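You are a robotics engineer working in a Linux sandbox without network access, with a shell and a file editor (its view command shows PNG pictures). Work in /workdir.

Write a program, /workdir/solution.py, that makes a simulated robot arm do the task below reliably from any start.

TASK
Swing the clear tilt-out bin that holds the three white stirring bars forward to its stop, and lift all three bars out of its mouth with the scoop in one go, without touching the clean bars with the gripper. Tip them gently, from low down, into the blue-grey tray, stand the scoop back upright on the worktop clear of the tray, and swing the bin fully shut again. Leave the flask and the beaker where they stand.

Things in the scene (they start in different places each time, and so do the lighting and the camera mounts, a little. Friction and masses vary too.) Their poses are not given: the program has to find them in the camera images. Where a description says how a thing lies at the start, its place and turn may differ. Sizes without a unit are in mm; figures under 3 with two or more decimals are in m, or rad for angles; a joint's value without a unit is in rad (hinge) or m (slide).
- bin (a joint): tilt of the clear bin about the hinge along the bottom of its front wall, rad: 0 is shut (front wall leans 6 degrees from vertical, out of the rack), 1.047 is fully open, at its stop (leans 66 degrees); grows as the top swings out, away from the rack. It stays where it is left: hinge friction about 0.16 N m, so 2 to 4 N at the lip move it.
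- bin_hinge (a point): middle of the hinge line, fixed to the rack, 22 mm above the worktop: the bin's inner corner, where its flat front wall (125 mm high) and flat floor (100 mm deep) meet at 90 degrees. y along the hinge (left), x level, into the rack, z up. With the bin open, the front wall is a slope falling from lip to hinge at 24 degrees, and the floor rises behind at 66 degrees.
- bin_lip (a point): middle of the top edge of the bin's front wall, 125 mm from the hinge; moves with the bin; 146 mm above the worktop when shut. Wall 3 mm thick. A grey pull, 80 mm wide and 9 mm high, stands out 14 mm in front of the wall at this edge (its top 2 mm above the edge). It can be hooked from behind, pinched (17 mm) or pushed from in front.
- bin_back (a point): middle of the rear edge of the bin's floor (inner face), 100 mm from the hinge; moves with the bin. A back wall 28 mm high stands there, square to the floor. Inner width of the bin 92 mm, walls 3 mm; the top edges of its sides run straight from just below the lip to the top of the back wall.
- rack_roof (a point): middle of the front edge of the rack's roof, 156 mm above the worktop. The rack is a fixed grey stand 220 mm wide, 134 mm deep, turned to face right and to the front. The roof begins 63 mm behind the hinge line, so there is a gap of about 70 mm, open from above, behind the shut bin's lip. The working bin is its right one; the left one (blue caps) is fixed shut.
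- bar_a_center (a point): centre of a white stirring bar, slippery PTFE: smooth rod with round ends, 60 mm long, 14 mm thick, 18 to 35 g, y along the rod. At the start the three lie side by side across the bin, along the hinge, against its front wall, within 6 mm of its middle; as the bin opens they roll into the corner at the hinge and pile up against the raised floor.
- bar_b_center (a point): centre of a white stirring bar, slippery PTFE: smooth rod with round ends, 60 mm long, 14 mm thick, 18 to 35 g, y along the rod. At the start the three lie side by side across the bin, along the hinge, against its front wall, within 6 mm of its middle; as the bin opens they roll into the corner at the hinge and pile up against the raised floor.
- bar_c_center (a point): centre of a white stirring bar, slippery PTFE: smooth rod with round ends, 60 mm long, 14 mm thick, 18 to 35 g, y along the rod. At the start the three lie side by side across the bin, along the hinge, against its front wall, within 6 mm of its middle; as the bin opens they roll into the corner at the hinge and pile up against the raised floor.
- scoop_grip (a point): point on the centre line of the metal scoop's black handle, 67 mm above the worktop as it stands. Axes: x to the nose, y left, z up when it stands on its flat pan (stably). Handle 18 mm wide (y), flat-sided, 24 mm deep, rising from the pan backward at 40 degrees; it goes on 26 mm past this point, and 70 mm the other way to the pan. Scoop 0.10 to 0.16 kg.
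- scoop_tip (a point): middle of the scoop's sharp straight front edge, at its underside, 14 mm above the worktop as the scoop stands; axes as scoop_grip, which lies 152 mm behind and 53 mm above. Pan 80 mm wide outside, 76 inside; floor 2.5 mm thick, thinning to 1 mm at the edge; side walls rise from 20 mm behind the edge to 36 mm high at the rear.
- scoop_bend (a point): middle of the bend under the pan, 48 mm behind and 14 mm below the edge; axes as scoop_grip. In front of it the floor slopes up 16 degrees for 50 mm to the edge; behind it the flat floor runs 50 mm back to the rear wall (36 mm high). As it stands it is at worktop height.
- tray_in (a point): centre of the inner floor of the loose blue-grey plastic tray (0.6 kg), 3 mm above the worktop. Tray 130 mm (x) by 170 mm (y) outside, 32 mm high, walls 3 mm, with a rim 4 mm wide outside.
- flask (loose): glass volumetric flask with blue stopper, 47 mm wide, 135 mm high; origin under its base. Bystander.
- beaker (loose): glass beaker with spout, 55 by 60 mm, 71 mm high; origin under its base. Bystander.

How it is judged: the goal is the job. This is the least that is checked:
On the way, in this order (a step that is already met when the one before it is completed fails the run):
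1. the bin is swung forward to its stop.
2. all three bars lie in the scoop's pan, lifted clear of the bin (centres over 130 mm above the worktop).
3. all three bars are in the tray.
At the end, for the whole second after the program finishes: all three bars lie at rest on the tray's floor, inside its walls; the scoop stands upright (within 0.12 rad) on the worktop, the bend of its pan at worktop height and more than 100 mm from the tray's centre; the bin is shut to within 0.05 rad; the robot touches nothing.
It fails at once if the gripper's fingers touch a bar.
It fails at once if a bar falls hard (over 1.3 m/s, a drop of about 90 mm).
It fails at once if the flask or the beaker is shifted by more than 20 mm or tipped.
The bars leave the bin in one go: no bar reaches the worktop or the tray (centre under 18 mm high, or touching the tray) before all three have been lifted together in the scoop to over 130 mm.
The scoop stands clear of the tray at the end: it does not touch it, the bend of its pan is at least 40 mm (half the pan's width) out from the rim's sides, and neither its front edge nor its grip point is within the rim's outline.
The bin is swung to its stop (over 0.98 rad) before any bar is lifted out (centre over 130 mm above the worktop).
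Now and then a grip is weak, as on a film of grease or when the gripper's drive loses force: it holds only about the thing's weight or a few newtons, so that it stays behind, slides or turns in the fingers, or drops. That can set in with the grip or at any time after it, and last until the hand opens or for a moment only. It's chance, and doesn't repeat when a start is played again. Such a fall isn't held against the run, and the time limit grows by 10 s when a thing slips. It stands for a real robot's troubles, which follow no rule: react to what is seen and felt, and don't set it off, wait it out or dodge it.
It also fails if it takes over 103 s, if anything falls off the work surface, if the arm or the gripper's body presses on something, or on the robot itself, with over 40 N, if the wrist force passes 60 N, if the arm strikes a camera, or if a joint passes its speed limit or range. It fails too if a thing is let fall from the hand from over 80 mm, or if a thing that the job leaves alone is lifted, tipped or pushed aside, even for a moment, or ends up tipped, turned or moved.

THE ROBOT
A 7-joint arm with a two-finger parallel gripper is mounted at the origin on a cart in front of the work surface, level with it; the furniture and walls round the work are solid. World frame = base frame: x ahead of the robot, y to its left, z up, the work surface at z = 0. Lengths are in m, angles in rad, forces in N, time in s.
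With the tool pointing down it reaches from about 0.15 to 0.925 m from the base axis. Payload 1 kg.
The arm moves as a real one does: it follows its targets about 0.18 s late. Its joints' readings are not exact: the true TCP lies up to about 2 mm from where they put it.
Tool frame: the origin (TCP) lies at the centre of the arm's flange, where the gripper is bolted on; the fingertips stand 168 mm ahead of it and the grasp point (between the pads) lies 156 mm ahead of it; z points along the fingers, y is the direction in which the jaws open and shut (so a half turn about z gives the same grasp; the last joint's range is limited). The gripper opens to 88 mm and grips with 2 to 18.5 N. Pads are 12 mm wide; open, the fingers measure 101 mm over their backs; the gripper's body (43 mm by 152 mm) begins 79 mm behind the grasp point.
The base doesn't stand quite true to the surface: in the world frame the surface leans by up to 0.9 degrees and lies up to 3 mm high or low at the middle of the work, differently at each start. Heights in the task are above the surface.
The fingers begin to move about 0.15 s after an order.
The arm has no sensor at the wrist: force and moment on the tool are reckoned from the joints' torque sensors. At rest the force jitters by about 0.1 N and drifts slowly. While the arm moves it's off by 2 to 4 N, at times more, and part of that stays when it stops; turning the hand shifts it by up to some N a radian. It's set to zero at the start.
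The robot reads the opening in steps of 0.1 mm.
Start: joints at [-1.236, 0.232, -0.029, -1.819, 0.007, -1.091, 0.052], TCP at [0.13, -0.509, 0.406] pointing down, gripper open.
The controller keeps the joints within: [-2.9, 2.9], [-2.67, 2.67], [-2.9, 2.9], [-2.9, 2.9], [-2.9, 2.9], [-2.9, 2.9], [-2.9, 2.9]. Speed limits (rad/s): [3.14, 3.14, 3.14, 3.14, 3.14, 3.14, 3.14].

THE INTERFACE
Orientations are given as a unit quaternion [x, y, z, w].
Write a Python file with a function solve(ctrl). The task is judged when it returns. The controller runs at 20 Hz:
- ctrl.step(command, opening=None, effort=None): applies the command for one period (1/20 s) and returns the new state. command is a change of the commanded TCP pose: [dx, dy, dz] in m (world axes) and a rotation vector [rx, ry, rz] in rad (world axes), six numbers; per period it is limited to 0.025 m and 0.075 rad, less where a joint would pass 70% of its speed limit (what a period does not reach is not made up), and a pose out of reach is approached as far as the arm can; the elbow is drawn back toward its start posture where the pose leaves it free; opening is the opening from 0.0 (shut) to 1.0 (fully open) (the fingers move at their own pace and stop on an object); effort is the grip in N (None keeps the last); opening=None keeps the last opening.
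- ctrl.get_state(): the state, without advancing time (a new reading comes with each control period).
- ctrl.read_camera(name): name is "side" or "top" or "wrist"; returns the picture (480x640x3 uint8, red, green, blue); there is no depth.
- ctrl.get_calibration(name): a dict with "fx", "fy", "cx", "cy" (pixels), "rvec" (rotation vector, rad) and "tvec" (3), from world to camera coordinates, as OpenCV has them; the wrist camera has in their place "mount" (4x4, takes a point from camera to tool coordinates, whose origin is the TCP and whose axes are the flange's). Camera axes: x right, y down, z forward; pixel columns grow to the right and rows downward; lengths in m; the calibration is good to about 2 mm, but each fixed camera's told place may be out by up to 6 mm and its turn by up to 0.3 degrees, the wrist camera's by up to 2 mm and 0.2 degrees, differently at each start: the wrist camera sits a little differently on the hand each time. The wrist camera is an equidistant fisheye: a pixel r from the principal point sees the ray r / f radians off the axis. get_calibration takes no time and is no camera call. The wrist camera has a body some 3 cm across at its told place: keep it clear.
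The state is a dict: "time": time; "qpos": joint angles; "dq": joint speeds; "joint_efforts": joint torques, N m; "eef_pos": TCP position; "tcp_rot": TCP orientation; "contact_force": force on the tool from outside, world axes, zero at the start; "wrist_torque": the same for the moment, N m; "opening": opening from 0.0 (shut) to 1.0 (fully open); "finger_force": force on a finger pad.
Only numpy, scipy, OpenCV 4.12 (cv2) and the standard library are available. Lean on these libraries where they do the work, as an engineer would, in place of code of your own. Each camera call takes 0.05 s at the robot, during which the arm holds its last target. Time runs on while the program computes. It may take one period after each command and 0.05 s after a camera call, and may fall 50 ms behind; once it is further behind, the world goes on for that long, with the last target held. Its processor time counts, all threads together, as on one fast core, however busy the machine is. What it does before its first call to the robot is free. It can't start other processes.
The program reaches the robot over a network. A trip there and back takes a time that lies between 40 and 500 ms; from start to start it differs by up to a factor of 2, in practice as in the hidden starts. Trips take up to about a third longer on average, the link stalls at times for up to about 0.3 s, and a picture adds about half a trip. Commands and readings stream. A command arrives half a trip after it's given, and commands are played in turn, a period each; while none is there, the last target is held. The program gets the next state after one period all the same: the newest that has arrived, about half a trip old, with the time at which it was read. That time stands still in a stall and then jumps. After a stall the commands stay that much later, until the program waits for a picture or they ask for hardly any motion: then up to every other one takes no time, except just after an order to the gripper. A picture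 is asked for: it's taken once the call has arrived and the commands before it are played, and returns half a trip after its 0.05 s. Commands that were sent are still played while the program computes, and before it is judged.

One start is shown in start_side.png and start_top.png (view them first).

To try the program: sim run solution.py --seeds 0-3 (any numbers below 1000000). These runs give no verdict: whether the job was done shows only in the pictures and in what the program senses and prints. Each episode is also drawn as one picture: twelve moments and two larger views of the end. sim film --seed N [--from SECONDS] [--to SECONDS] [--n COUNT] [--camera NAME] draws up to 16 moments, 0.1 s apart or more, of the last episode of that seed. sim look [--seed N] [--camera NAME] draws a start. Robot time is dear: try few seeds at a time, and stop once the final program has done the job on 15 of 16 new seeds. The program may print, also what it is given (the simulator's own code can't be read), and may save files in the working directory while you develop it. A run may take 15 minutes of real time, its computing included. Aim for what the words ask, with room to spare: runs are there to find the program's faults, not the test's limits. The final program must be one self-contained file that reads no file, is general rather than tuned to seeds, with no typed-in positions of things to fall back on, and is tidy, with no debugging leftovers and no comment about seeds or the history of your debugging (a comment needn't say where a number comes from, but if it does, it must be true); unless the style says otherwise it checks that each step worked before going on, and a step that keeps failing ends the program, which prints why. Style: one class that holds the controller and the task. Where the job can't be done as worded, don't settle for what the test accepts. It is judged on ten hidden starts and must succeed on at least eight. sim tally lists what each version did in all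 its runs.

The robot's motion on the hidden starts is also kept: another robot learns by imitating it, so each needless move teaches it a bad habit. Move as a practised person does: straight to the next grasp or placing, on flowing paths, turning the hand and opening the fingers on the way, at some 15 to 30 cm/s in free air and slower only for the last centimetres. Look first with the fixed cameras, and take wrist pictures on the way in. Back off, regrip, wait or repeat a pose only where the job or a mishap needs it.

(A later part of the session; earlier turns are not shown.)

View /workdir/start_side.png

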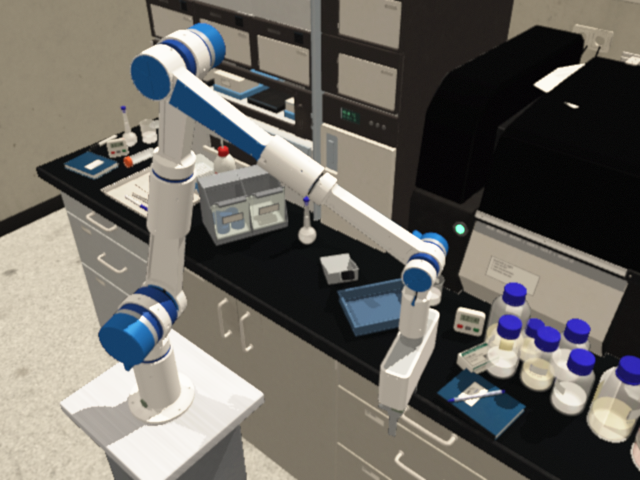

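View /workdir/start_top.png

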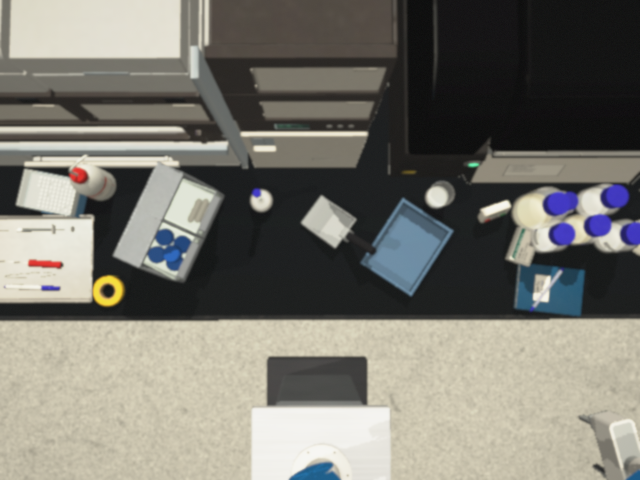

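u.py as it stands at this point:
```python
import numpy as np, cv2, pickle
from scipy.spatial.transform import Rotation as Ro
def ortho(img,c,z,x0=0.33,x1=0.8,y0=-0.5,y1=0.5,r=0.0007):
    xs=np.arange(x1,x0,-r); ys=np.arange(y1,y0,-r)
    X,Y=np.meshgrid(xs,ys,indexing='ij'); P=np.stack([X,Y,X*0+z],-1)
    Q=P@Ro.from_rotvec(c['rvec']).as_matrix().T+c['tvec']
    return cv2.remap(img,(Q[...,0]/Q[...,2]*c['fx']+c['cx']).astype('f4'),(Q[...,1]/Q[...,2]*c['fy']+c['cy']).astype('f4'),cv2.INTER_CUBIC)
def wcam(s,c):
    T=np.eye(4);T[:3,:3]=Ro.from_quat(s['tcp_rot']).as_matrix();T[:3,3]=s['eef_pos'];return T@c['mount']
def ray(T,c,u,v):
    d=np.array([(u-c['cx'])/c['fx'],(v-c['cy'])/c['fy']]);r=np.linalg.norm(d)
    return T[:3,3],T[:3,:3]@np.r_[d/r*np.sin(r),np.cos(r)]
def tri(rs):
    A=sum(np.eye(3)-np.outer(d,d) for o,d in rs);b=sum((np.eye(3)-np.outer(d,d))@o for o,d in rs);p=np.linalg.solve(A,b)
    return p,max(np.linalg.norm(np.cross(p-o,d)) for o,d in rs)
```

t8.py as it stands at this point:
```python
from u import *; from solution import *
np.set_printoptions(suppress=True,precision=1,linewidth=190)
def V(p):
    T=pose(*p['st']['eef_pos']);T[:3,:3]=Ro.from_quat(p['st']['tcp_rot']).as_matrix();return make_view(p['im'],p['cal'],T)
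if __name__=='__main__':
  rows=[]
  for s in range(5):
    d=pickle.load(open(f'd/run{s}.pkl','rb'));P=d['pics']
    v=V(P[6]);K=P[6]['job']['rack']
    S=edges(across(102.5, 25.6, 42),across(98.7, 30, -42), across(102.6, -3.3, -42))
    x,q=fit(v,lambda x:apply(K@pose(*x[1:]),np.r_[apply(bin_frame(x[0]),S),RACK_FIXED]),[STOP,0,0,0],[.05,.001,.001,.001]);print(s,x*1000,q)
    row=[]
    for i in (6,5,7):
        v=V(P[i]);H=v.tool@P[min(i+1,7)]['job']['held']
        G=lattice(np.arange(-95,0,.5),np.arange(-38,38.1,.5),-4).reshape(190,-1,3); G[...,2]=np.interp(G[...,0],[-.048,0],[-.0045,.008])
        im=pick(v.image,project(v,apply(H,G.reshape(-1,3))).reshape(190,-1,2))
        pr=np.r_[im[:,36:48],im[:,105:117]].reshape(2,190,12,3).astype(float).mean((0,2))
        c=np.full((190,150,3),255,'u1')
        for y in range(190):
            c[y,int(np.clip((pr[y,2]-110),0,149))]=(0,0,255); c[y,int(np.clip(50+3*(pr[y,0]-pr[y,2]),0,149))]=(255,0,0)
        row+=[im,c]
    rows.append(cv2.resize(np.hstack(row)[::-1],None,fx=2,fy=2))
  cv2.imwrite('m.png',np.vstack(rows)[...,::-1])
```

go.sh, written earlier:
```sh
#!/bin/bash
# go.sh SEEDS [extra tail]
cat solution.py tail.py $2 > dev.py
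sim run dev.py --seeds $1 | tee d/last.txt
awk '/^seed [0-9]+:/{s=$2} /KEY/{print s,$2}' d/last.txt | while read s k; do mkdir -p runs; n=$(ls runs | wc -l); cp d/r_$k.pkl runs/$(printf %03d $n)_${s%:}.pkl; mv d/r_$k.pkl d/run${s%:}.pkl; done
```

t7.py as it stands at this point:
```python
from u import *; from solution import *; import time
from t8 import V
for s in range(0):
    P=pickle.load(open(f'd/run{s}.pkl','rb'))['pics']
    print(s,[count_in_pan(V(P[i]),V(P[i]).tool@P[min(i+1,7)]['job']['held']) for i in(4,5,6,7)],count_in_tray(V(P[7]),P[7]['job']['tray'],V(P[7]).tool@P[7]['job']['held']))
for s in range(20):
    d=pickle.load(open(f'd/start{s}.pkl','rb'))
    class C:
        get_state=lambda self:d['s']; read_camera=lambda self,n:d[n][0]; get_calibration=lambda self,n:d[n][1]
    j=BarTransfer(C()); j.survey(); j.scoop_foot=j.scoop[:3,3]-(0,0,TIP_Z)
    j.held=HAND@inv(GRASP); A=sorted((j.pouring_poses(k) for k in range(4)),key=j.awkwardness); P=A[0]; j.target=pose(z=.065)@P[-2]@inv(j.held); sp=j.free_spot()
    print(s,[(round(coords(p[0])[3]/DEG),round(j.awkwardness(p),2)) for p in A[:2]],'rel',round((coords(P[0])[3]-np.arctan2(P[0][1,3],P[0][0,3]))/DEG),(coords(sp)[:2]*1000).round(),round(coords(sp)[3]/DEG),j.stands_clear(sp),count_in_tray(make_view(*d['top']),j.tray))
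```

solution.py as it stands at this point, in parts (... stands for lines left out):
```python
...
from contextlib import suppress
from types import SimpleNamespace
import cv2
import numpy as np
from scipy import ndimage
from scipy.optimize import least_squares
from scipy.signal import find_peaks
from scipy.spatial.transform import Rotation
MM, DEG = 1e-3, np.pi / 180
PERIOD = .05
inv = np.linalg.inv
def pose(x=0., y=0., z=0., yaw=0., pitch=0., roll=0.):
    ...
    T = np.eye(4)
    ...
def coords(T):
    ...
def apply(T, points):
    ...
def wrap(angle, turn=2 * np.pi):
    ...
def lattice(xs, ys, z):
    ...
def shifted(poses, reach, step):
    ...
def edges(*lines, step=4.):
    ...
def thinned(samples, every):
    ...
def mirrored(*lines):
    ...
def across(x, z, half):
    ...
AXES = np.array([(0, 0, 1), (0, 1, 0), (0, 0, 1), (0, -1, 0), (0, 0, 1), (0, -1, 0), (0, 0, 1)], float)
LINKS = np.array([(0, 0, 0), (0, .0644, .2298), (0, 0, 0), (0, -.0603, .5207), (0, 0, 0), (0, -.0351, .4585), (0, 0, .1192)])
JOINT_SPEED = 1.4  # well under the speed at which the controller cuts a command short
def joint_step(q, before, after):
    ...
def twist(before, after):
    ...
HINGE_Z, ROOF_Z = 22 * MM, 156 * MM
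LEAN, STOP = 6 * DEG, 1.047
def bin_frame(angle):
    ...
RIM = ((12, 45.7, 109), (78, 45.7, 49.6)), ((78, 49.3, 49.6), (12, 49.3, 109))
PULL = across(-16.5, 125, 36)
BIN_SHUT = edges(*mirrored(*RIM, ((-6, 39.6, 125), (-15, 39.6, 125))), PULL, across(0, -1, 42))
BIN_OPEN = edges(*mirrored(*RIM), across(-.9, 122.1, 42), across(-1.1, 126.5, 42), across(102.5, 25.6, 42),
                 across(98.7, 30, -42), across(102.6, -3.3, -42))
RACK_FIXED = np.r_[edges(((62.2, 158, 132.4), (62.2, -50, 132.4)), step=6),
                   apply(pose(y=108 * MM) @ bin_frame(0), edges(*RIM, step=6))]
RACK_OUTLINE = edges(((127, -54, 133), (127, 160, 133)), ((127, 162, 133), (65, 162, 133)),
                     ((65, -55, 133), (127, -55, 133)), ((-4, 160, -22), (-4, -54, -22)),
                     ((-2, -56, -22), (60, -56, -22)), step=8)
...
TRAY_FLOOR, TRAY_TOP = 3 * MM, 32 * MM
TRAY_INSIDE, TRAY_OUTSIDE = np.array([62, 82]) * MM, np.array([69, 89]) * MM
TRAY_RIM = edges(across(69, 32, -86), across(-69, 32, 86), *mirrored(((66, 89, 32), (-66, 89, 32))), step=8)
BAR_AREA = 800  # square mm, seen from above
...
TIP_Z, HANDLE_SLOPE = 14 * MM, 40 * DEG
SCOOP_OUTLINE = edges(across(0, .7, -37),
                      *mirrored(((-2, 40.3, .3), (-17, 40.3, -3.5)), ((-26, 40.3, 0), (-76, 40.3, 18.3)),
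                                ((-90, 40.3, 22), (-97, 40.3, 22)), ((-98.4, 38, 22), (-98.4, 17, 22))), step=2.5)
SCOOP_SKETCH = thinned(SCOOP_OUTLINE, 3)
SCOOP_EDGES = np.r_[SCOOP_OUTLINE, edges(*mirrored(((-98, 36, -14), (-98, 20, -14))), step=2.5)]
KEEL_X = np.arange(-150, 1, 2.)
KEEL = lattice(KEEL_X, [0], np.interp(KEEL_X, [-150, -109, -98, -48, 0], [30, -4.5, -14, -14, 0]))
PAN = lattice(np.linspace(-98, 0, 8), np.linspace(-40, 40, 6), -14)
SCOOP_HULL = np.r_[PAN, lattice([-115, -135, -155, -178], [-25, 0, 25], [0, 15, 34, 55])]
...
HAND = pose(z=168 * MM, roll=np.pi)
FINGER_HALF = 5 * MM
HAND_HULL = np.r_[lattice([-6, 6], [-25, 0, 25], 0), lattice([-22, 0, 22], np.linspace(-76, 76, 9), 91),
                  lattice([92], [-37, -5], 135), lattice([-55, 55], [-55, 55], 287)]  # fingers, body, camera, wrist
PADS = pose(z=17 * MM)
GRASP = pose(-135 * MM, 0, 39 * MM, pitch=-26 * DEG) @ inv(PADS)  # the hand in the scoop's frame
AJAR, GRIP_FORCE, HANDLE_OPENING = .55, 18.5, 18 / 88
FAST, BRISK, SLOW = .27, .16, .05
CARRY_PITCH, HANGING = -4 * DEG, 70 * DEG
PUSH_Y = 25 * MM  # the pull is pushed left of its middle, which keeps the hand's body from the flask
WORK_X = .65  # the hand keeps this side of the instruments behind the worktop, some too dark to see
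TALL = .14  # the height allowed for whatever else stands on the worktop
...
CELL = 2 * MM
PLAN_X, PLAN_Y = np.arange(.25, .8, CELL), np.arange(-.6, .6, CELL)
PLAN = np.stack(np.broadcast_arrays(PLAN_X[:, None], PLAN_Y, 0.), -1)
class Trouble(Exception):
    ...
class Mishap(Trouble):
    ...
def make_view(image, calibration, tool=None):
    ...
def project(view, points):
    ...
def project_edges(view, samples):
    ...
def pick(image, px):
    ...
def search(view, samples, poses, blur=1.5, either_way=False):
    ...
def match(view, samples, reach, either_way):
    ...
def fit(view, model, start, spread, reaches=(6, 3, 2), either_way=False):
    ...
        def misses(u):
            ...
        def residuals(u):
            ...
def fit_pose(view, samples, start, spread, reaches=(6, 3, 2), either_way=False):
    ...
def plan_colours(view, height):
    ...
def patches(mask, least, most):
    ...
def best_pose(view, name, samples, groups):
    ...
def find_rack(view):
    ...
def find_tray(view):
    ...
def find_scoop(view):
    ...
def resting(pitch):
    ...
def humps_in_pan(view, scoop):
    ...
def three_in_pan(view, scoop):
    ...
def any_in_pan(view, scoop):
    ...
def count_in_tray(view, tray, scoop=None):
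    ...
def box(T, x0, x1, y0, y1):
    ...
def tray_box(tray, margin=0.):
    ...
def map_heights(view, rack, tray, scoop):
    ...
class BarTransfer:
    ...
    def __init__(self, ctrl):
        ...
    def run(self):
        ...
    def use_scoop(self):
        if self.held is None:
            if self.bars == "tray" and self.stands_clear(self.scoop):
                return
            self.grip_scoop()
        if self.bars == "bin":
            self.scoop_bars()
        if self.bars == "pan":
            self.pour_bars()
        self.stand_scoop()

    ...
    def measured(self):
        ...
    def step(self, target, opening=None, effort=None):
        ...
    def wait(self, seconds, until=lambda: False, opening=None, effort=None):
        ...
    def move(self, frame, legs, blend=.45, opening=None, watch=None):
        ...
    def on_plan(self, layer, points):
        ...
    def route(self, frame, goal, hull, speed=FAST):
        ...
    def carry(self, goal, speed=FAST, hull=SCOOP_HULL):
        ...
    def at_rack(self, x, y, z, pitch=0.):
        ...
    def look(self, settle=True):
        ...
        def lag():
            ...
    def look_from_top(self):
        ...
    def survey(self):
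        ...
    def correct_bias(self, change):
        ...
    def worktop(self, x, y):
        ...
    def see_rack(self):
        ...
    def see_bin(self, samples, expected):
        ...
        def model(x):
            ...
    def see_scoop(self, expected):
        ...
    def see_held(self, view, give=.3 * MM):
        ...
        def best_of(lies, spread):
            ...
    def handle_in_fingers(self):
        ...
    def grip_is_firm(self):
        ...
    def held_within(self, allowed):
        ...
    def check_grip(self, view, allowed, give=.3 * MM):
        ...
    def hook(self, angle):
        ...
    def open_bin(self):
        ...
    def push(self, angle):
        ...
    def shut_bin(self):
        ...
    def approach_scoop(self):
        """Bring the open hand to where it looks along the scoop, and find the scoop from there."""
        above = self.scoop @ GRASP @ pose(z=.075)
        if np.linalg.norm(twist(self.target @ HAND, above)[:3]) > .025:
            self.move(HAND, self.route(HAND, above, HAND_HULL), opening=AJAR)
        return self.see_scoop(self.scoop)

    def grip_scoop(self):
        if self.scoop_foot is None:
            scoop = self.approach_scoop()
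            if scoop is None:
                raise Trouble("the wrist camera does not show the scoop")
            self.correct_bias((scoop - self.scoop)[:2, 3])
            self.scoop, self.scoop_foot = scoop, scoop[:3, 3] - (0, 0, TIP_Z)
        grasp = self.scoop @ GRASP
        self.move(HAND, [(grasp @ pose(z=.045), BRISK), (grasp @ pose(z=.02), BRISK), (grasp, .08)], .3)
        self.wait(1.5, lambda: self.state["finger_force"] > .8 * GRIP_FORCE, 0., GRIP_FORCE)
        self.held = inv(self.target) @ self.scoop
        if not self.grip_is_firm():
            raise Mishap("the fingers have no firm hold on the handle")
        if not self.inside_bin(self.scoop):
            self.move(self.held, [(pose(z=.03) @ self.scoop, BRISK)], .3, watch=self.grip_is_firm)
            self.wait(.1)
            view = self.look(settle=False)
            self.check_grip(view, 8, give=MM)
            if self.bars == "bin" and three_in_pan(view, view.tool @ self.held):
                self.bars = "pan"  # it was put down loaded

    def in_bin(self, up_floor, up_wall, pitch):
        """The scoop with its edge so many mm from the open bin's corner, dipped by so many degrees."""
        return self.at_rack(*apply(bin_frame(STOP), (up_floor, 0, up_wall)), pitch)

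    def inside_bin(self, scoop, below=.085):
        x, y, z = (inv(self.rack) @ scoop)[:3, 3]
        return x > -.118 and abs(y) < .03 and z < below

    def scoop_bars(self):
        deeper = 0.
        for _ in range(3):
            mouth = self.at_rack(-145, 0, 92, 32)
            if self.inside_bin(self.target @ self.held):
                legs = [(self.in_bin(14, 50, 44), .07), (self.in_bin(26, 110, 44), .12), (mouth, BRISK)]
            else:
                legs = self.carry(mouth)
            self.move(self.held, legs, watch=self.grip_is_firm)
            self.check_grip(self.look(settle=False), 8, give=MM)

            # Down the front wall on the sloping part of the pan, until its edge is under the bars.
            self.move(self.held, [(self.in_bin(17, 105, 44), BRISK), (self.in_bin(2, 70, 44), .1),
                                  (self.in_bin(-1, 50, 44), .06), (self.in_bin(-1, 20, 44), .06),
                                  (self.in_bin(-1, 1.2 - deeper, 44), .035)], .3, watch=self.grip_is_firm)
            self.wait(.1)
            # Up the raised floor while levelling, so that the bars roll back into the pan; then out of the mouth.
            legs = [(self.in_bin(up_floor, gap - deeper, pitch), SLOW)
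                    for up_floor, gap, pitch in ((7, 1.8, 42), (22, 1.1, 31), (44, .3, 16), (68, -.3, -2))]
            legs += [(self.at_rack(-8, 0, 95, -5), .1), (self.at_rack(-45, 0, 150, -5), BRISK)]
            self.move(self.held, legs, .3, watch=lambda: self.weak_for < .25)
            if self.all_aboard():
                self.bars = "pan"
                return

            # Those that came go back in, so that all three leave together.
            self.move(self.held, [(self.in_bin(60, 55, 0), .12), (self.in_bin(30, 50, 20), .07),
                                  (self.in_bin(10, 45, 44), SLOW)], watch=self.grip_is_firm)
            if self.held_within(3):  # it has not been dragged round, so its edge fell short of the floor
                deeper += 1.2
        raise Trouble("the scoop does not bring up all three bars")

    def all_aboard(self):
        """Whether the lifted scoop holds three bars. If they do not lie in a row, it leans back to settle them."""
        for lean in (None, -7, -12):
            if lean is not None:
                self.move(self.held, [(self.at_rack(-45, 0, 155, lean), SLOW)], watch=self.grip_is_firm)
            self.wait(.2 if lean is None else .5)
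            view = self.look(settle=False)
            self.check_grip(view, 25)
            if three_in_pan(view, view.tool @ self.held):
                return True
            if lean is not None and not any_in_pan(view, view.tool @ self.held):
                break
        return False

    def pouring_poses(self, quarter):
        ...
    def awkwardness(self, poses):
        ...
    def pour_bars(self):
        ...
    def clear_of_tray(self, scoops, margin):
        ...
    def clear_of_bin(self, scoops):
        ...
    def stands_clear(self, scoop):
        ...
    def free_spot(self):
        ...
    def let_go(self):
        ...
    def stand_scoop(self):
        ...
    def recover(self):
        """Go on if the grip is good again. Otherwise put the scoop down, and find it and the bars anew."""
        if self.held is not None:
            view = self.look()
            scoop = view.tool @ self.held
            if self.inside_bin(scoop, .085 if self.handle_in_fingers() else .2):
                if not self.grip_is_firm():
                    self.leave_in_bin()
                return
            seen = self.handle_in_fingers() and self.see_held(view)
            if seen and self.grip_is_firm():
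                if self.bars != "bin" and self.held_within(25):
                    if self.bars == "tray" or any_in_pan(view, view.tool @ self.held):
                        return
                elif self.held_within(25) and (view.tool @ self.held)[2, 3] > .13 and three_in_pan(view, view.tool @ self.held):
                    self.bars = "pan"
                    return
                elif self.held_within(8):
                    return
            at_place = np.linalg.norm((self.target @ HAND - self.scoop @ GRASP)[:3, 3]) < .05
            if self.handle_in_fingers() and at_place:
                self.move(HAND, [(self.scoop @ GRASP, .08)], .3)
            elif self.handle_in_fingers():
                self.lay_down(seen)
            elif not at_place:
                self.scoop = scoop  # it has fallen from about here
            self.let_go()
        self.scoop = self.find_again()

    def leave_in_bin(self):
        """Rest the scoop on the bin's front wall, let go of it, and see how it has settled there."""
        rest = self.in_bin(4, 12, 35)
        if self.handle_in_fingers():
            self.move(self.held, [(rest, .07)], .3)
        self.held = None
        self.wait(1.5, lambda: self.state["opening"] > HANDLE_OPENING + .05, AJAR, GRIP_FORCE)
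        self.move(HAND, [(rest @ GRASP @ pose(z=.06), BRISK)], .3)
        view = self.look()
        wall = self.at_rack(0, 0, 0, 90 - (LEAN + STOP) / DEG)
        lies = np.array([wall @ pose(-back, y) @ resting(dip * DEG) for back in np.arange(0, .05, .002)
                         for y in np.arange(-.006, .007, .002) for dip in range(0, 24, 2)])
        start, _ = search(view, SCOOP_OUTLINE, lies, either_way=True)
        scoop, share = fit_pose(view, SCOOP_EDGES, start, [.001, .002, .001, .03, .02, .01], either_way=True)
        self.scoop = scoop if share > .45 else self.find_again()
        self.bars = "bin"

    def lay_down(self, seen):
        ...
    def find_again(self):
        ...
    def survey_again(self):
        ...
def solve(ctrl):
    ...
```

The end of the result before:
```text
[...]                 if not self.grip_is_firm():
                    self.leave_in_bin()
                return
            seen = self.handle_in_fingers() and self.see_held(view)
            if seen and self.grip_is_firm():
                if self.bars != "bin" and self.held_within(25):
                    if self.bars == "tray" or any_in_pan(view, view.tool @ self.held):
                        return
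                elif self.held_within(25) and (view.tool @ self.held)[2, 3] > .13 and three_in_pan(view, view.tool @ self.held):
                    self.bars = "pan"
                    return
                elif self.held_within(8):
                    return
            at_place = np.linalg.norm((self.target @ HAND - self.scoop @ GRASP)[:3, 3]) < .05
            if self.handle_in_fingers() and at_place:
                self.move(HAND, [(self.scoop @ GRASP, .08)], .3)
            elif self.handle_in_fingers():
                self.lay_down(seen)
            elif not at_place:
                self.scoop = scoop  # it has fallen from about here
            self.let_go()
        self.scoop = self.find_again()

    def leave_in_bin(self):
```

```bash
cd /workdir; python3 - <<'E'
s=open('solution.py').read()
def rep(a,b):
    global s
    assert s.count(a)==1,(s.count(a),a); s=s.replace(a,b)
def cut(a,b,new):
    global s
    i=s.index(a); j=s.index(b,i); s=s[:i]+new+s[j:]
cut("            if seen and self.grip_is_firm():\n","            at_place =","""            if seen and self.grip_is_firm() and self.can_go_on(view):
                return
""")
rep("""            if self.inside_bin(scoop, .085 if self.handle_in_fingers() else .2):""","""            if self.inside_bin(scoop) or self.over_bin(scoop) and not self.handle_in_fingers():""")
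rep("    def leave_in_bin(self):",'''    def can_go_on(self, view):
        """Whether the step that was broken off can be taken up again without a new grip."""
        scoop = view.tool @ self.held
        if self.bars == "bin":
            return self.held_within(25 if self.over_bin(scoop) else 8)
        return self.held_within(25) and (self.bars == "tray" or any_in_pan(view, scoop))

    def leave_in_bin(self):''')
rep("""            view = self.look(settle=False)
            self.check_grip(view, 8, give=MM)
            if self.bars == "bin" and three_in_pan(view, view.tool @ self.held):
                self.bars = "pan"  # it was put down loaded
""","""            self.check_grip(self.look(settle=False), 8, give=MM)
""")
cut("    def inside_bin(","            self.check_grip(self.look(settle=False), 8, give=MM)\n\n            # Down",'''    def over_bin(self, scoop):
        x, y, _ = (inv(self.rack) @ scoop)[:3, 3]
        return x > -.118 and abs(y) < .03

    def inside_bin(self, scoop):
        return self.over_bin(scoop) and (inv(self.rack) @ scoop)[2, 3] < .085

    def way_to_mouth(self):
        """Legs to the pose before the bin's mouth. Bars from a failed try go back in, so that all three leave together."""
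        scoop, mouth = self.target @ self.held, self.at_rack(-145, 0, 92, 32)
        if not self.over_bin(scoop):
            return self.carry(mouth)
        legs = [] if self.inside_bin(scoop) else [(self.in_bin(60, 55, 0), .12), (self.in_bin(30, 50, 20), .07)]
        return legs + [(self.in_bin(12, 48, 44), SLOW), (self.in_bin(16, 60, 44), .03),
                       (self.in_bin(26, 110, 44), .12), (mouth, BRISK)]

    def scoop_bars(self):
        deeper = 0.
        for _ in range(3):
            self.move(self.held, self.way_to_mouth(), watch=self.grip_is_firm)
''')
cut("\n            # Those that came go back in","            if self.held_within(3)","")
open('solution.py','w').write(s)
E
K(){ python3 -c "import pickle;print('%.6f'%abs(pickle.load(open('d/start$1.pkl','rb'))['top'][1]['tvec'][0]))"; }
sed "s/=CASES/={'$(K 14)':('scoop_bars',3.6,99,0),'$(K 16)':('scoop_bars',5.8,.4,2),'$(K 18)':('scoop_bars',2.3,.1,0),'$(K 19)':('pour_bars',3.6,99,0),'$(K 6)':('pour_bars',.8,.03,0)}/" weak.py > w1.py; ./go.sh 6,14,16,18,19 w1.py | sed 's/array//g; s/  */ /g' | grep -v -e KEY -e printed
```

```text
seed 6: ran (42.72 s, 0.62 s of it while the program computed)
 peaks (forces smoothed over 0.04 s; joint_speed as a share of its limit): {'wrist_N': 3.0, 'joint_speed': 0.38}
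 8.7 see_bin (1.047, ([-0.7, -1. , -0.1]), 0.71)
 10.9 see_scoop (([-5.8, -2.5, 6. ]), ([43.2, 0.2, 0. ]), 1.0)
 At 12.4 s: the fingers have lost their hold on the scoop
 13.3 see_held (True, ([-0.6, 1.1, 12.6]), ([-0. , -2.7, 0.2]), 0.68, False, False)
 15.9 see_scoop (([ 1.9, -3.9, 0.3]), ([42.7, 0.3, 0.1]), 1.0)
 18.1 see_held (True, ([-0.7, 1.3, 1.3]), ([ 0.3, -0.9, -0.6]), 0.97, False, False)
 19.7 see_held (True, ([-0.9, 1.5, 1.5]), ([ 0.2, -0.8, -0.8]), 0.97, False, False)
 26.2 see_held (True, ([-0.8, 2.1, 1.6]), ([ 0.1, -3. , -0.3]), 0.98, True, True)
 WEAK 27.0
 FIRM 27.0
 At 27.2 s: the fingers have lost their hold on the scoop
 27.9 see_held (True, ([-1. , 1.7, 5.2]), ([ -0. , -17.4, 0. ]), 0.99, True, True)
 33.4 see_held (True, ([-1.1, 1.7, 4.9]), ([ -0. , -18.3, -0. ]), 1.0, False, True)
 37.2 see_held (True, ([-1.1, 1.7, 4.6]), ([ -0. , -18.6, -0. ]), 1.0, False, True)
 41.3 see_held (True, ([-1.1, 1.8, 4.3]), ([ -0. , -18.7, -0. ]), 1.0, False, True)
 Stopped: the bars do not roll out of the scoop
 q6max -0.49 q7min -2.44 q3max 0.50
seed 14: ran (56.0 s, 0.88 s of it while the program computed)
 peaks (forces smoothed over 0.04 s; joint_speed as a share of its limit): {'wrist_N': 9.94, 'joint_speed': 0.42}
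 8.3 see_bin (1.047, ([-0.4, -0.5, 0.1]), 0.7)
 11.1 see_scoop (([-9.1, -2.2, 3.2]), ([41. , 0. , -0.1]), 0.99)
 13.3 see_held (True, ([-0.2, 1.3, 0.7]), ([ 0.5, -0.7, -1. ]), 0.97, False, False)
 15.3 see_held (True, ([-0.6, 1.2, 1.2]), ([ 0.5, -0.6, -0.9]), 0.92, False, False)
 WEAK 16.9
 At 17.3 s: the fingers have lost their hold on the scoop
 FIRM 18.7
 20.1 leave_in_bin (([-31.6, -7. , 15.3, -0.2, 39.2, -0.2]), 0.51)
 24.2 see_held (False, ([ 0., 0., -0.]), ([ 0., -0., -0.]), 0.5, False, True)
 At 24.2 s: the scoop has slipped from the grip
 24.7 see_held (False, ([ 0., 0., -0.]), ([ 0., -0., -0.]), 0.48, False, True)
 31.1 see_scoop (([10.5, 15.1, 0.2]), ([60.2, 0. , -0.1]), 1.0)
 33.3 see_held (True, ([-0.8, 1.3, 1. ]), ([ 0.4, -0.8, -0.8]), 0.97, False, False)
 35.0 see_held (True, ([-1.2, 1.2, 1.9]), ([ 0.5, -0.6, -0.8]), 0.94, False, False)
 41.4 see_held (True, ([-0.9, 1.8, 1.8]), ([ 0.3, -2.9, -0.3]), 0.78, True, True)
 46.6 see_held (True, ([-0.9, 1.6, 1.7]), ([ 0.2, -3.4, -0.1]), 0.97, False, False)
 46.6 pour_bars True
 49.7 see_scoop (([-0.1, 0.5, 0.4]), ([60.3, 0. , -0.2]), 0.99)
 54.6 see_bin (0.001, ([-0.4, -1.1, 0.2]), 0.99)
 DONE
 q6max -0.44 q7min -2.24 q3max 0.50
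seed 16: stopped at 78.27 s: the force at the wrist passed 60 N (78.27 s, 2.04 s of it while the program computed)
 peaks (forces smoothed over 0.04 s; joint_speed as a share of its limit): {'wrist_N': 60.26, 'joint_speed': 0.58}
 8.5 see_bin (1.045, ([-0.9, -0. , -0. ]), 0.72)
 11.6 see_scoop (([-6.2, 0.1, 6.5]), ([40.5, 0.2, -0.1]), 1.0)
 13.8 see_held (True, ([-0.1, 0.6, 0.1]), ([ 0.3, -0.7, -0.7]), 0.98, False, False)
 15.9 see_held (True, ([-0.4, 0.6, 0.2]), ([ 0.4, -0.7, -0.7]), 0.97, False, False)
 WEAK 19.6
 At 20.0 s: the fingers have lost their hold on the scoop
 FIRM 20.0
 23.8 see_held (True, ([-3.4, 0.8, -6.5]), ([ -0.1, -12. , 0. ]), 0.95, False, False)
 At 23.8 s: the scoop has turned or slid in the fingers
 24.3 see_held (True, ([-3.4, 0.8, -6.7]), ([ -0.1, -12. , 0. ]), 0.96, False, False)
 30.1 see_scoop (([-1.3, -1.8, 0.3]), ([45.2, 0.2, -0.1]), 1.0)
 32.3 see_held (True, ([-0.7, 0.7, 0.6]), ([ 0.3, -0.7, -0.5]), 0.99, False, False)
 33.8 see_held (True, ([-0.9, 0.6, 0.9]), ([ 0.3, -0.6, -0.5]), 0.92, False, False)
 40.1 see_held (True, ([-0.7, 0.7, 0.8]), ([ 0.3, -1. , -0.4]), 0.83, False, True)
 41.4 see_held (True, ([-0.7, 0.7, 0.8]), ([ 0.3, -1. , -0.5]), 0.82, False, True)
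 42.8 see_held (True, ([-0.7, 0.8, 0.9]), ([ 0.3, -0.8, -0.5]), 0.92, False, True)
 47.3 see_held (True, ([-1. , 0.7, 1. ]), ([ 0.1, -3.1, 0. ]), 0.92, False, False)
 53.7 see_held (True, ([-0.9, 0.8, 1. ]), ([ 0.1, -3.4, 0. ]), 0.72, False, False)
 55.0 see_held (True, ([-0.9, 0.8, 0.9]), ([ 0.1, -3.4, 0. ]), 0.6, False, False)
 59.4 see_held (True, ([-1.1, 0.7, 0.8]), ([ 0.1, -5.4, 0.1]), 0.94, False, False)
 65.7 see_held (True, ([-0.9, 0.8, 0.8]), ([ 0.1, -5.5, 0.1]), 0.54, False, True)
 67.2 see_held (True, ([ 0. , 1.3, 14.7]), ([-0.1, 0.7, 0.1]), 0.58, False, True)
 68.6 see_held (False, ([ 0. , 1.3, 14.7]), ([-0.1, 0.7, 0.1]), 0.56, False, True)
 At 68.6 s: the scoop has slipped from the grip
 69.1 see_held (False, ([ 0. , 1.3, 14.7]), ([-0.1, 0.7, 0.1]), 0.57, False, True)
 75.8 see_scoop (([ 5. , -22.2, -16.6]), ([ 12. , -15.7, -0.9]), 0.75)
seed 18: ran (49.53 s, 0.24 s of it while the program computed)
 peaks (forces smoothed over 0.04 s; joint_speed as a share of its limit): {'wrist_N': 11.12, 'joint_speed': 0.45}
 8.6 see_bin (1.047, ([-0.3, -1. , 0.1]), 0.71)
 10.5 see_scoop (([-6.4, -3.1, 6. ]), ([29. , -0.3, -0.1]), 1.0)
 12.6 see_held (True, ([-0.3, 1.3, 1.6]), ([ 0.4, -0.4, -0.6]), 0.97, False, False)
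 14.3 see_held (True, ([-0.5, 1.3, 1.8]), ([ 0.4, -0.3, -0.6]), 0.97, False, False)
 WEAK 14.9
 FIRM 15.0
 At 15.1 s: the fingers have lost their hold on the scoop
 18.2 see_held (True, ([-2.8, 1.5, 2.6]), ([ 0. , -9.9, 0.1]), 0.97, False, False)
 At 18.2 s: the scoop has turned or slid in the fingers
 18.5 see_held (True, ([-2.9, 1.5, 2.6]), ([ 0. , -9.9, 0.1]), 0.97, False, False)
 23.8 see_scoop (([-1.2, -1.3, 0.5]), ([45.2, -0.2, -0.2]), 1.0)
 25.9 see_held (True, ([-0.6, 1.3, 2. ]), ([ 0.4, -0.5, -0.6]), 0.97, False, False)
 27.5 see_held (True, ([-0.8, 1.3, 2.6]), ([ 0.5, -0.3, -0.7]), 0.97, False, False)
 33.9 see_held (True, ([-0.8, 1.6, 2.6]), ([ 0.3, -2.4, -0.3]), 0.91, True, True)
 40.0 see_held (True, ([-0.9, 1.6, 2.7]), ([ 0.3, -2.9, -0.2]), 0.94, False, False)
 40.0 pour_bars True
 43.7 see_scoop (([-0.2, -1.2, 0.2]), ([60. , -0.2, -0.2]), 1.0)
 48.1 see_bin (0.002, ([-0.3, -0.5, 0.1]), 0.99)
 DONE
 q6max -0.29 q7min -2.35 q3max 0.50
seed 19: ran (42.12 s, 0.24 s of it while the program computed)
 peaks (forces smoothed over 0.04 s; joint_speed as a share of its limit): {'wrist_N': 13.38, 'joint_speed': 0.42}
 8.7 see_bin (1.048, ([-0.6, -0.5, 0.2]), 0.74)
 10.9 see_scoop (([-6.7, -2.3, 3.2]), ([41.9, -0.3, -0.1]), 1.0)
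 13.3 see_held (True, ([0.4, 0.1, 2. ]), ([ 0.1, -0.3, -0.2]), 0.97, False, False)
 15.1 see_held (True, ([-2.3, 0.1, 3. ]), ([ 0. , -5.4, 0.1]), 0.97, False, False)
 21.4 see_held (True, ([-2.3, 0.2, 3.1]), ([ 0. , -7. , 0.2]), 0.83, True, True)
 WEAK 25.0
 At 25.3 s: the fingers have lost their hold on the scoop
 26.1 see_held (True, ([-2.9, -0.2, 3. ]), ([ 0.1, -13.6, 0.1]), 0.76, False, False)
 FIRM 31.2
 36.3 see_scoop (([0.3, 0. , 4. ]), ([45. , -0.4, -0. ]), 1.0)
 40.7 see_bin (0.0, ([ 0. , -0.5, 0.1]), 0.99)
 DONE
 q6max -0.28 q7min -2.10 q3max 0.51
seed 6 drawn, picture: /workdir/pics/film_52_6.png
seed 14 drawn, picture: /workdir/pics/film_52_14.png
seed 16 drawn, picture: /workdir/pics/film_52_16.png
seed 18 drawn, picture: /workdir/pics/film_52_18.png
seed 19 drawn, picture: /workdir/pics/film_52_19.png
5 run
```

```bash
cd /workdir; cat > sh2.py <<'E'
import sys; from u import *
im=[]
for a in sys.argv[1:]:
    s,ks=a.split(':'); P=pickle.load(open(f'd/run{s}.pkl','rb'))['pics']
    for k in ks.split(','):
        p=P[int(k)]; i=p['im'].copy(); cv2.putText(i,'%s %s %.1f'%(s,p['tag'],p['st']['time']),(5,470),0,.7,(255,0,0),2); im.append(i)
while len(im)%3: im.append(im[0]*0)
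cv2.imwrite('m.png',np.vstack([np.hstack(im[i:i+3]) for i in range(0,len(im),3)])[...,::-1])
E
python3 sh2.py 6:-4,-3,-1 14:6,7,8; sim film --seed 16 --from 19.4 --to 78 --n 16 --camera wrist;  sim film --seed 16 --from 19.4 --to 24 --n 8 --camera wrist; sim film --seed 16 --from 35 --to 47 --n 16 --camera wrist
```

View /workdir/m.png

View /workdir/pics/part_4_16.png

View /workdir/pics/part_6_16.png

```text
picture: /workdir/pics/part_4_16.png
picture: /workdir/pics/part_5_16.png
picture: /workdir/pics/part_6_16.png
```

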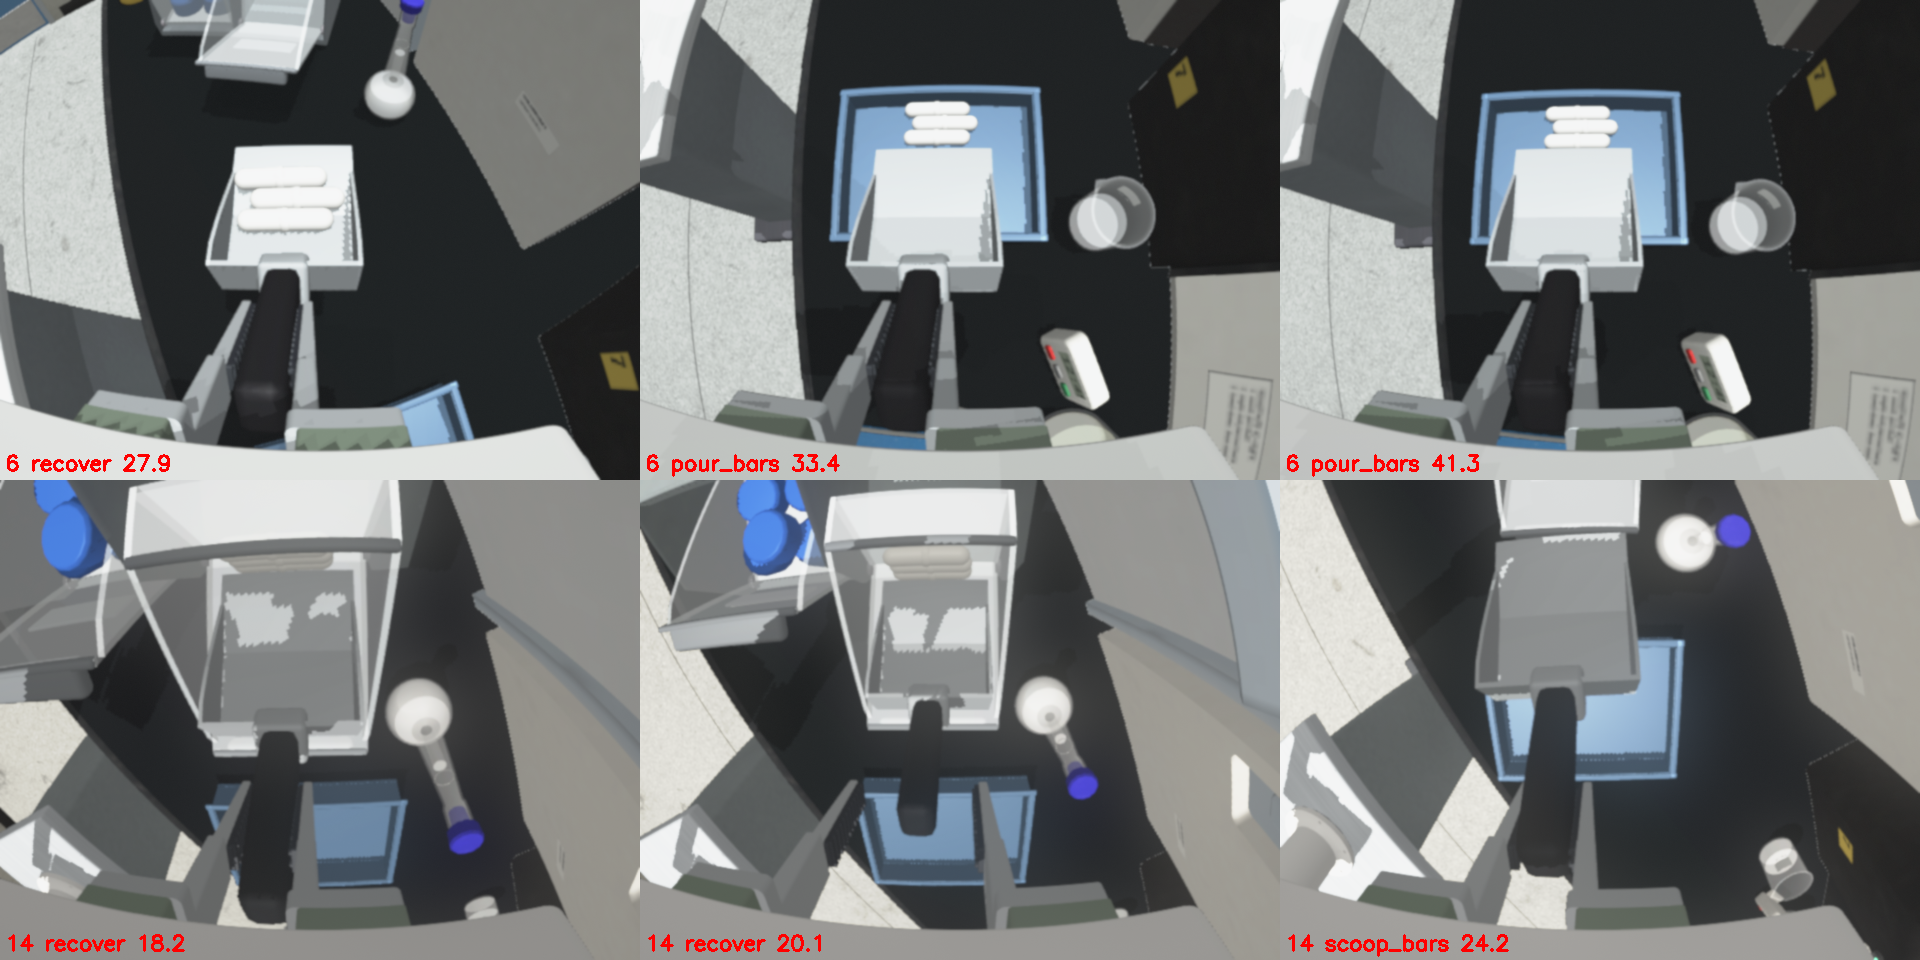

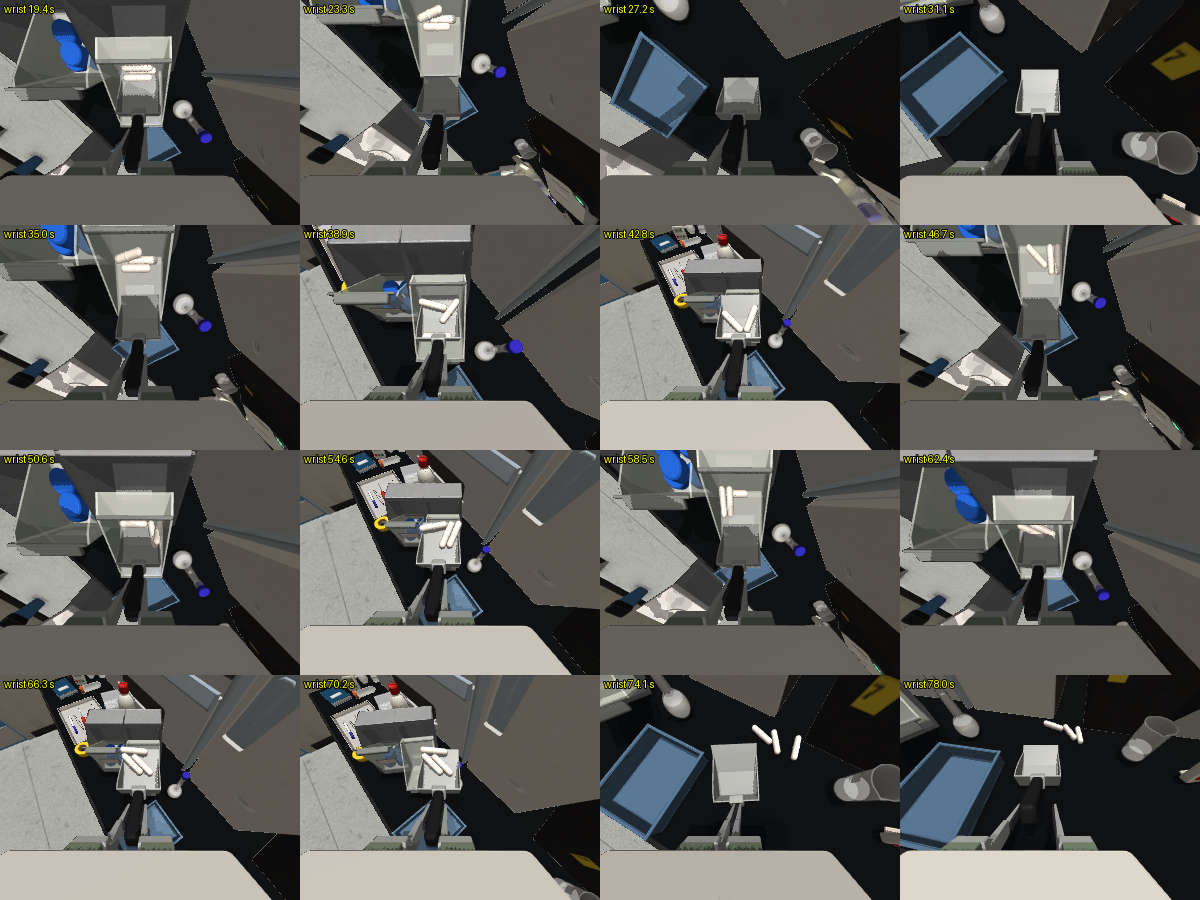

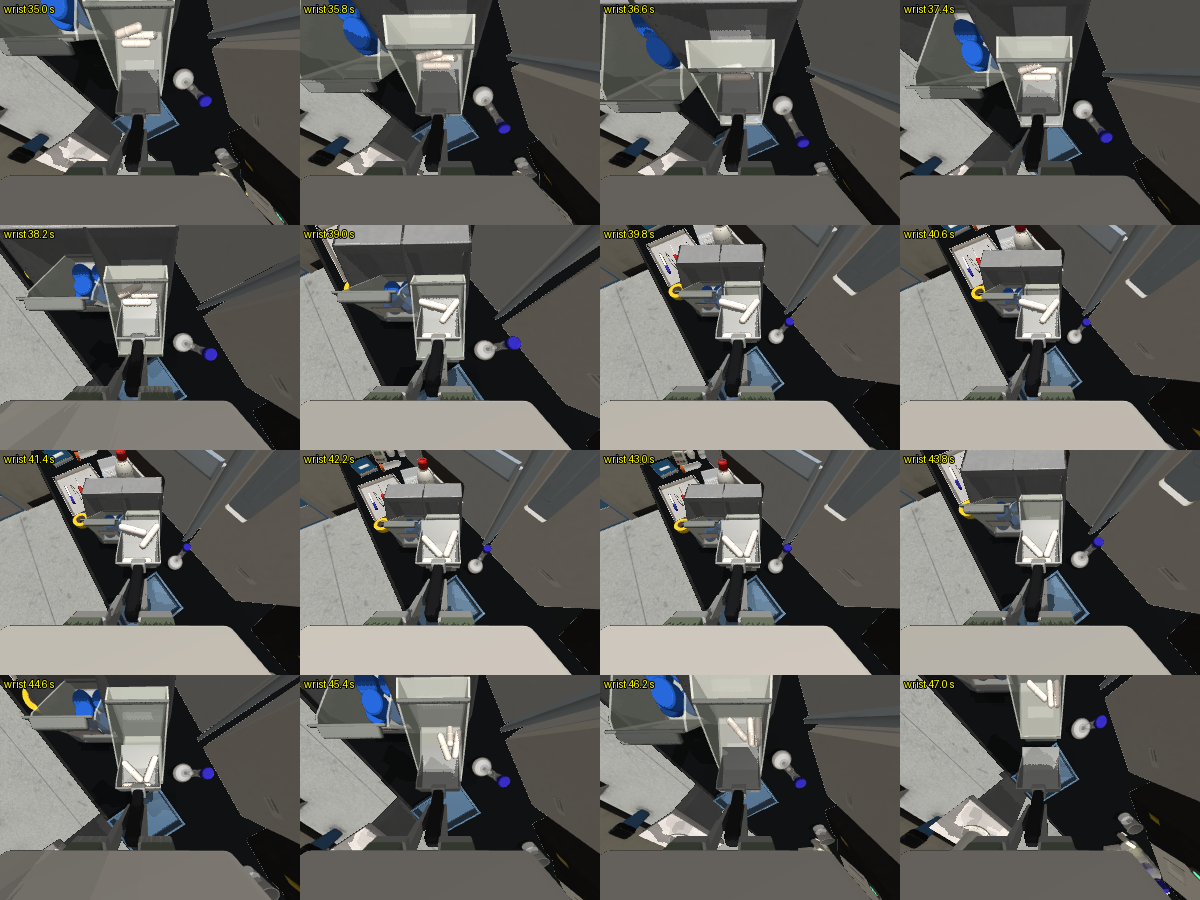

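```bash
cd /workdir; cat > t12.py <<'E'
from u import *; from solution import *; import glob
from t8 import V
def bars_in_pan(view, scoop):
    side=np.arange(-60,61.); rel=[]; turns=np.arange(0,180,10)*DEG
    xs,ys=np.meshgrid(side-48,side,indexing='ij')
    plan=pick(view.image[...,2],project(view,apply(scoop,np.dstack([xs,ys,np.interp(xs,[-48,0],[-2,10])])*MM))).astype('f4')
    inside=((xs>-84)&(xs<-2)&(abs(ys)<35)); level=np.median(plan[inside])
    for a in turns:
        M=cv2.getRotationMatrix2D((60,60),a/DEG,1); t=cv2.warpAffine(plan,M,(121,121)); m=cv2.warpAffine(inside.astype('u1'),M,(121,121))
        t=cv2.blur(t,(5,1)); low=cv2.erode(t,np.ones((3,1)))
        r=(t-np.maximum(np.roll(low,7,0),np.roll(low,-7,0)))/level*m
        r=cv2.blur(r.clip(-.02,.04),(45,1))/.04
        rel.append(cv2.warpAffine(r,M,(121,121),flags=cv2.WARP_INVERSE_MAP|cv2.INTER_LINEAR))
    rel=np.array(rel); found=[]
    for _ in range(4):
        k,i,j=np.unravel_index(rel.argmax(),rel.shape); found.append((rel[k,i,j],k,i,j))
        a=turns[k]; along=(xs-xs[i,j])*np.sin(a)+(ys-ys[i,j])*np.cos(a); off=(xs-xs[i,j])*np.cos(a)-(ys-ys[i,j])*np.sin(a)
        rel[:,(abs(off)<9)&(abs(along)<40)]=0
    im=cv2.cvtColor(cv2.resize(plan.astype('u1'),None,fx=2,fy=2),cv2.COLOR_GRAY2BGR)
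    for sc,k,i,j in found:
        a=turns[k];d=np.array([np.cos(a),np.sin(a)])*44;c=np.array([j,i])*2
        if sc>.5: cv2.line(im,tuple((c-d).astype(int)),tuple((c+d).astype(int)),(0,0,255) if sc>.75 else (255,0,0),1)
    im=im[::-1].copy(); cv2.putText(im,' '.join('%d'%(f[0]*100) for f in found),(0,235),0,.7,(0,200,0),2)
    return im
ims=[]
for n,ks in (('d/run16.pkl',None),('runs/023_10.pkl',None),('d/run6.pkl',None),('runs/022_8.pkl',None),('runs/017_13.pkl',None),('runs/012_4.pkl',None),('runs/005_3.pkl',None),('runs/015_10.pkl',None),('d/run14.pkl',None)):
    P=pickle.load(open(n,'rb'))['pics']
    for p in P:
        if p['cam']=='wrist' and p['job']['held'] is not None and p['tag']!='grip_scoop' and not(n=='d/run16.pkl' and not 39<p['st']['time']<66):
            j=BarTransfer.__new__(BarTransfer); j.__dict__.update(p['job']); v=V(p); j.see_held(v); ims.append(bars_in_pan(v,v.tool@j.held))
while len(ims)%7: ims.append(ims[0]*0)
cv2.imwrite('m.png',np.vstack([np.hstack(ims[i:i+7]) for i in range(0,len(ims),7)]))
# in-bin
p=pickle.load(open('d/run14.pkl','rb'))['pics'][7]; v=V(p); j=BarTransfer.__new__(BarTransfer); j.__dict__.update(p['job'])
wall = j.at_rack(0, 0, 0, 24)
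for dip in range(0,24,4):
    lies = np.array([wall @ pose(-back, y,0,yw*DEG) @ resting(dip * DEG) for back in np.arange(0, .05, .001) for y in np.arange(-.006, .007, .001) for yw in (-2,0,2)])
    T,sc=search(v,SCOOP_OUTLINE,lies,either_way=True); T2,q=fit_pose(v, SCOOP_EDGES, T, [.001, .002, .001, .03, .02, .01], either_way=True); print(dip,(coords(inv(wall)@T)*1000).round(),round(sc,2),(coords(inv(wall)@T2)*1000).round(),round(q,2))
E
python3 t12.py
```

View /workdir/m.png

```text
Traceback (most recent call last):
  File "/workdir/t12.py", line 27, in <module>
    P=pickle.load(open(n,'rb'))['pics']
                  ~~~~^^^^^^^^
FileNotFoundError: [Errno 2] No such file or directory: 'd/run16.pkl'
```

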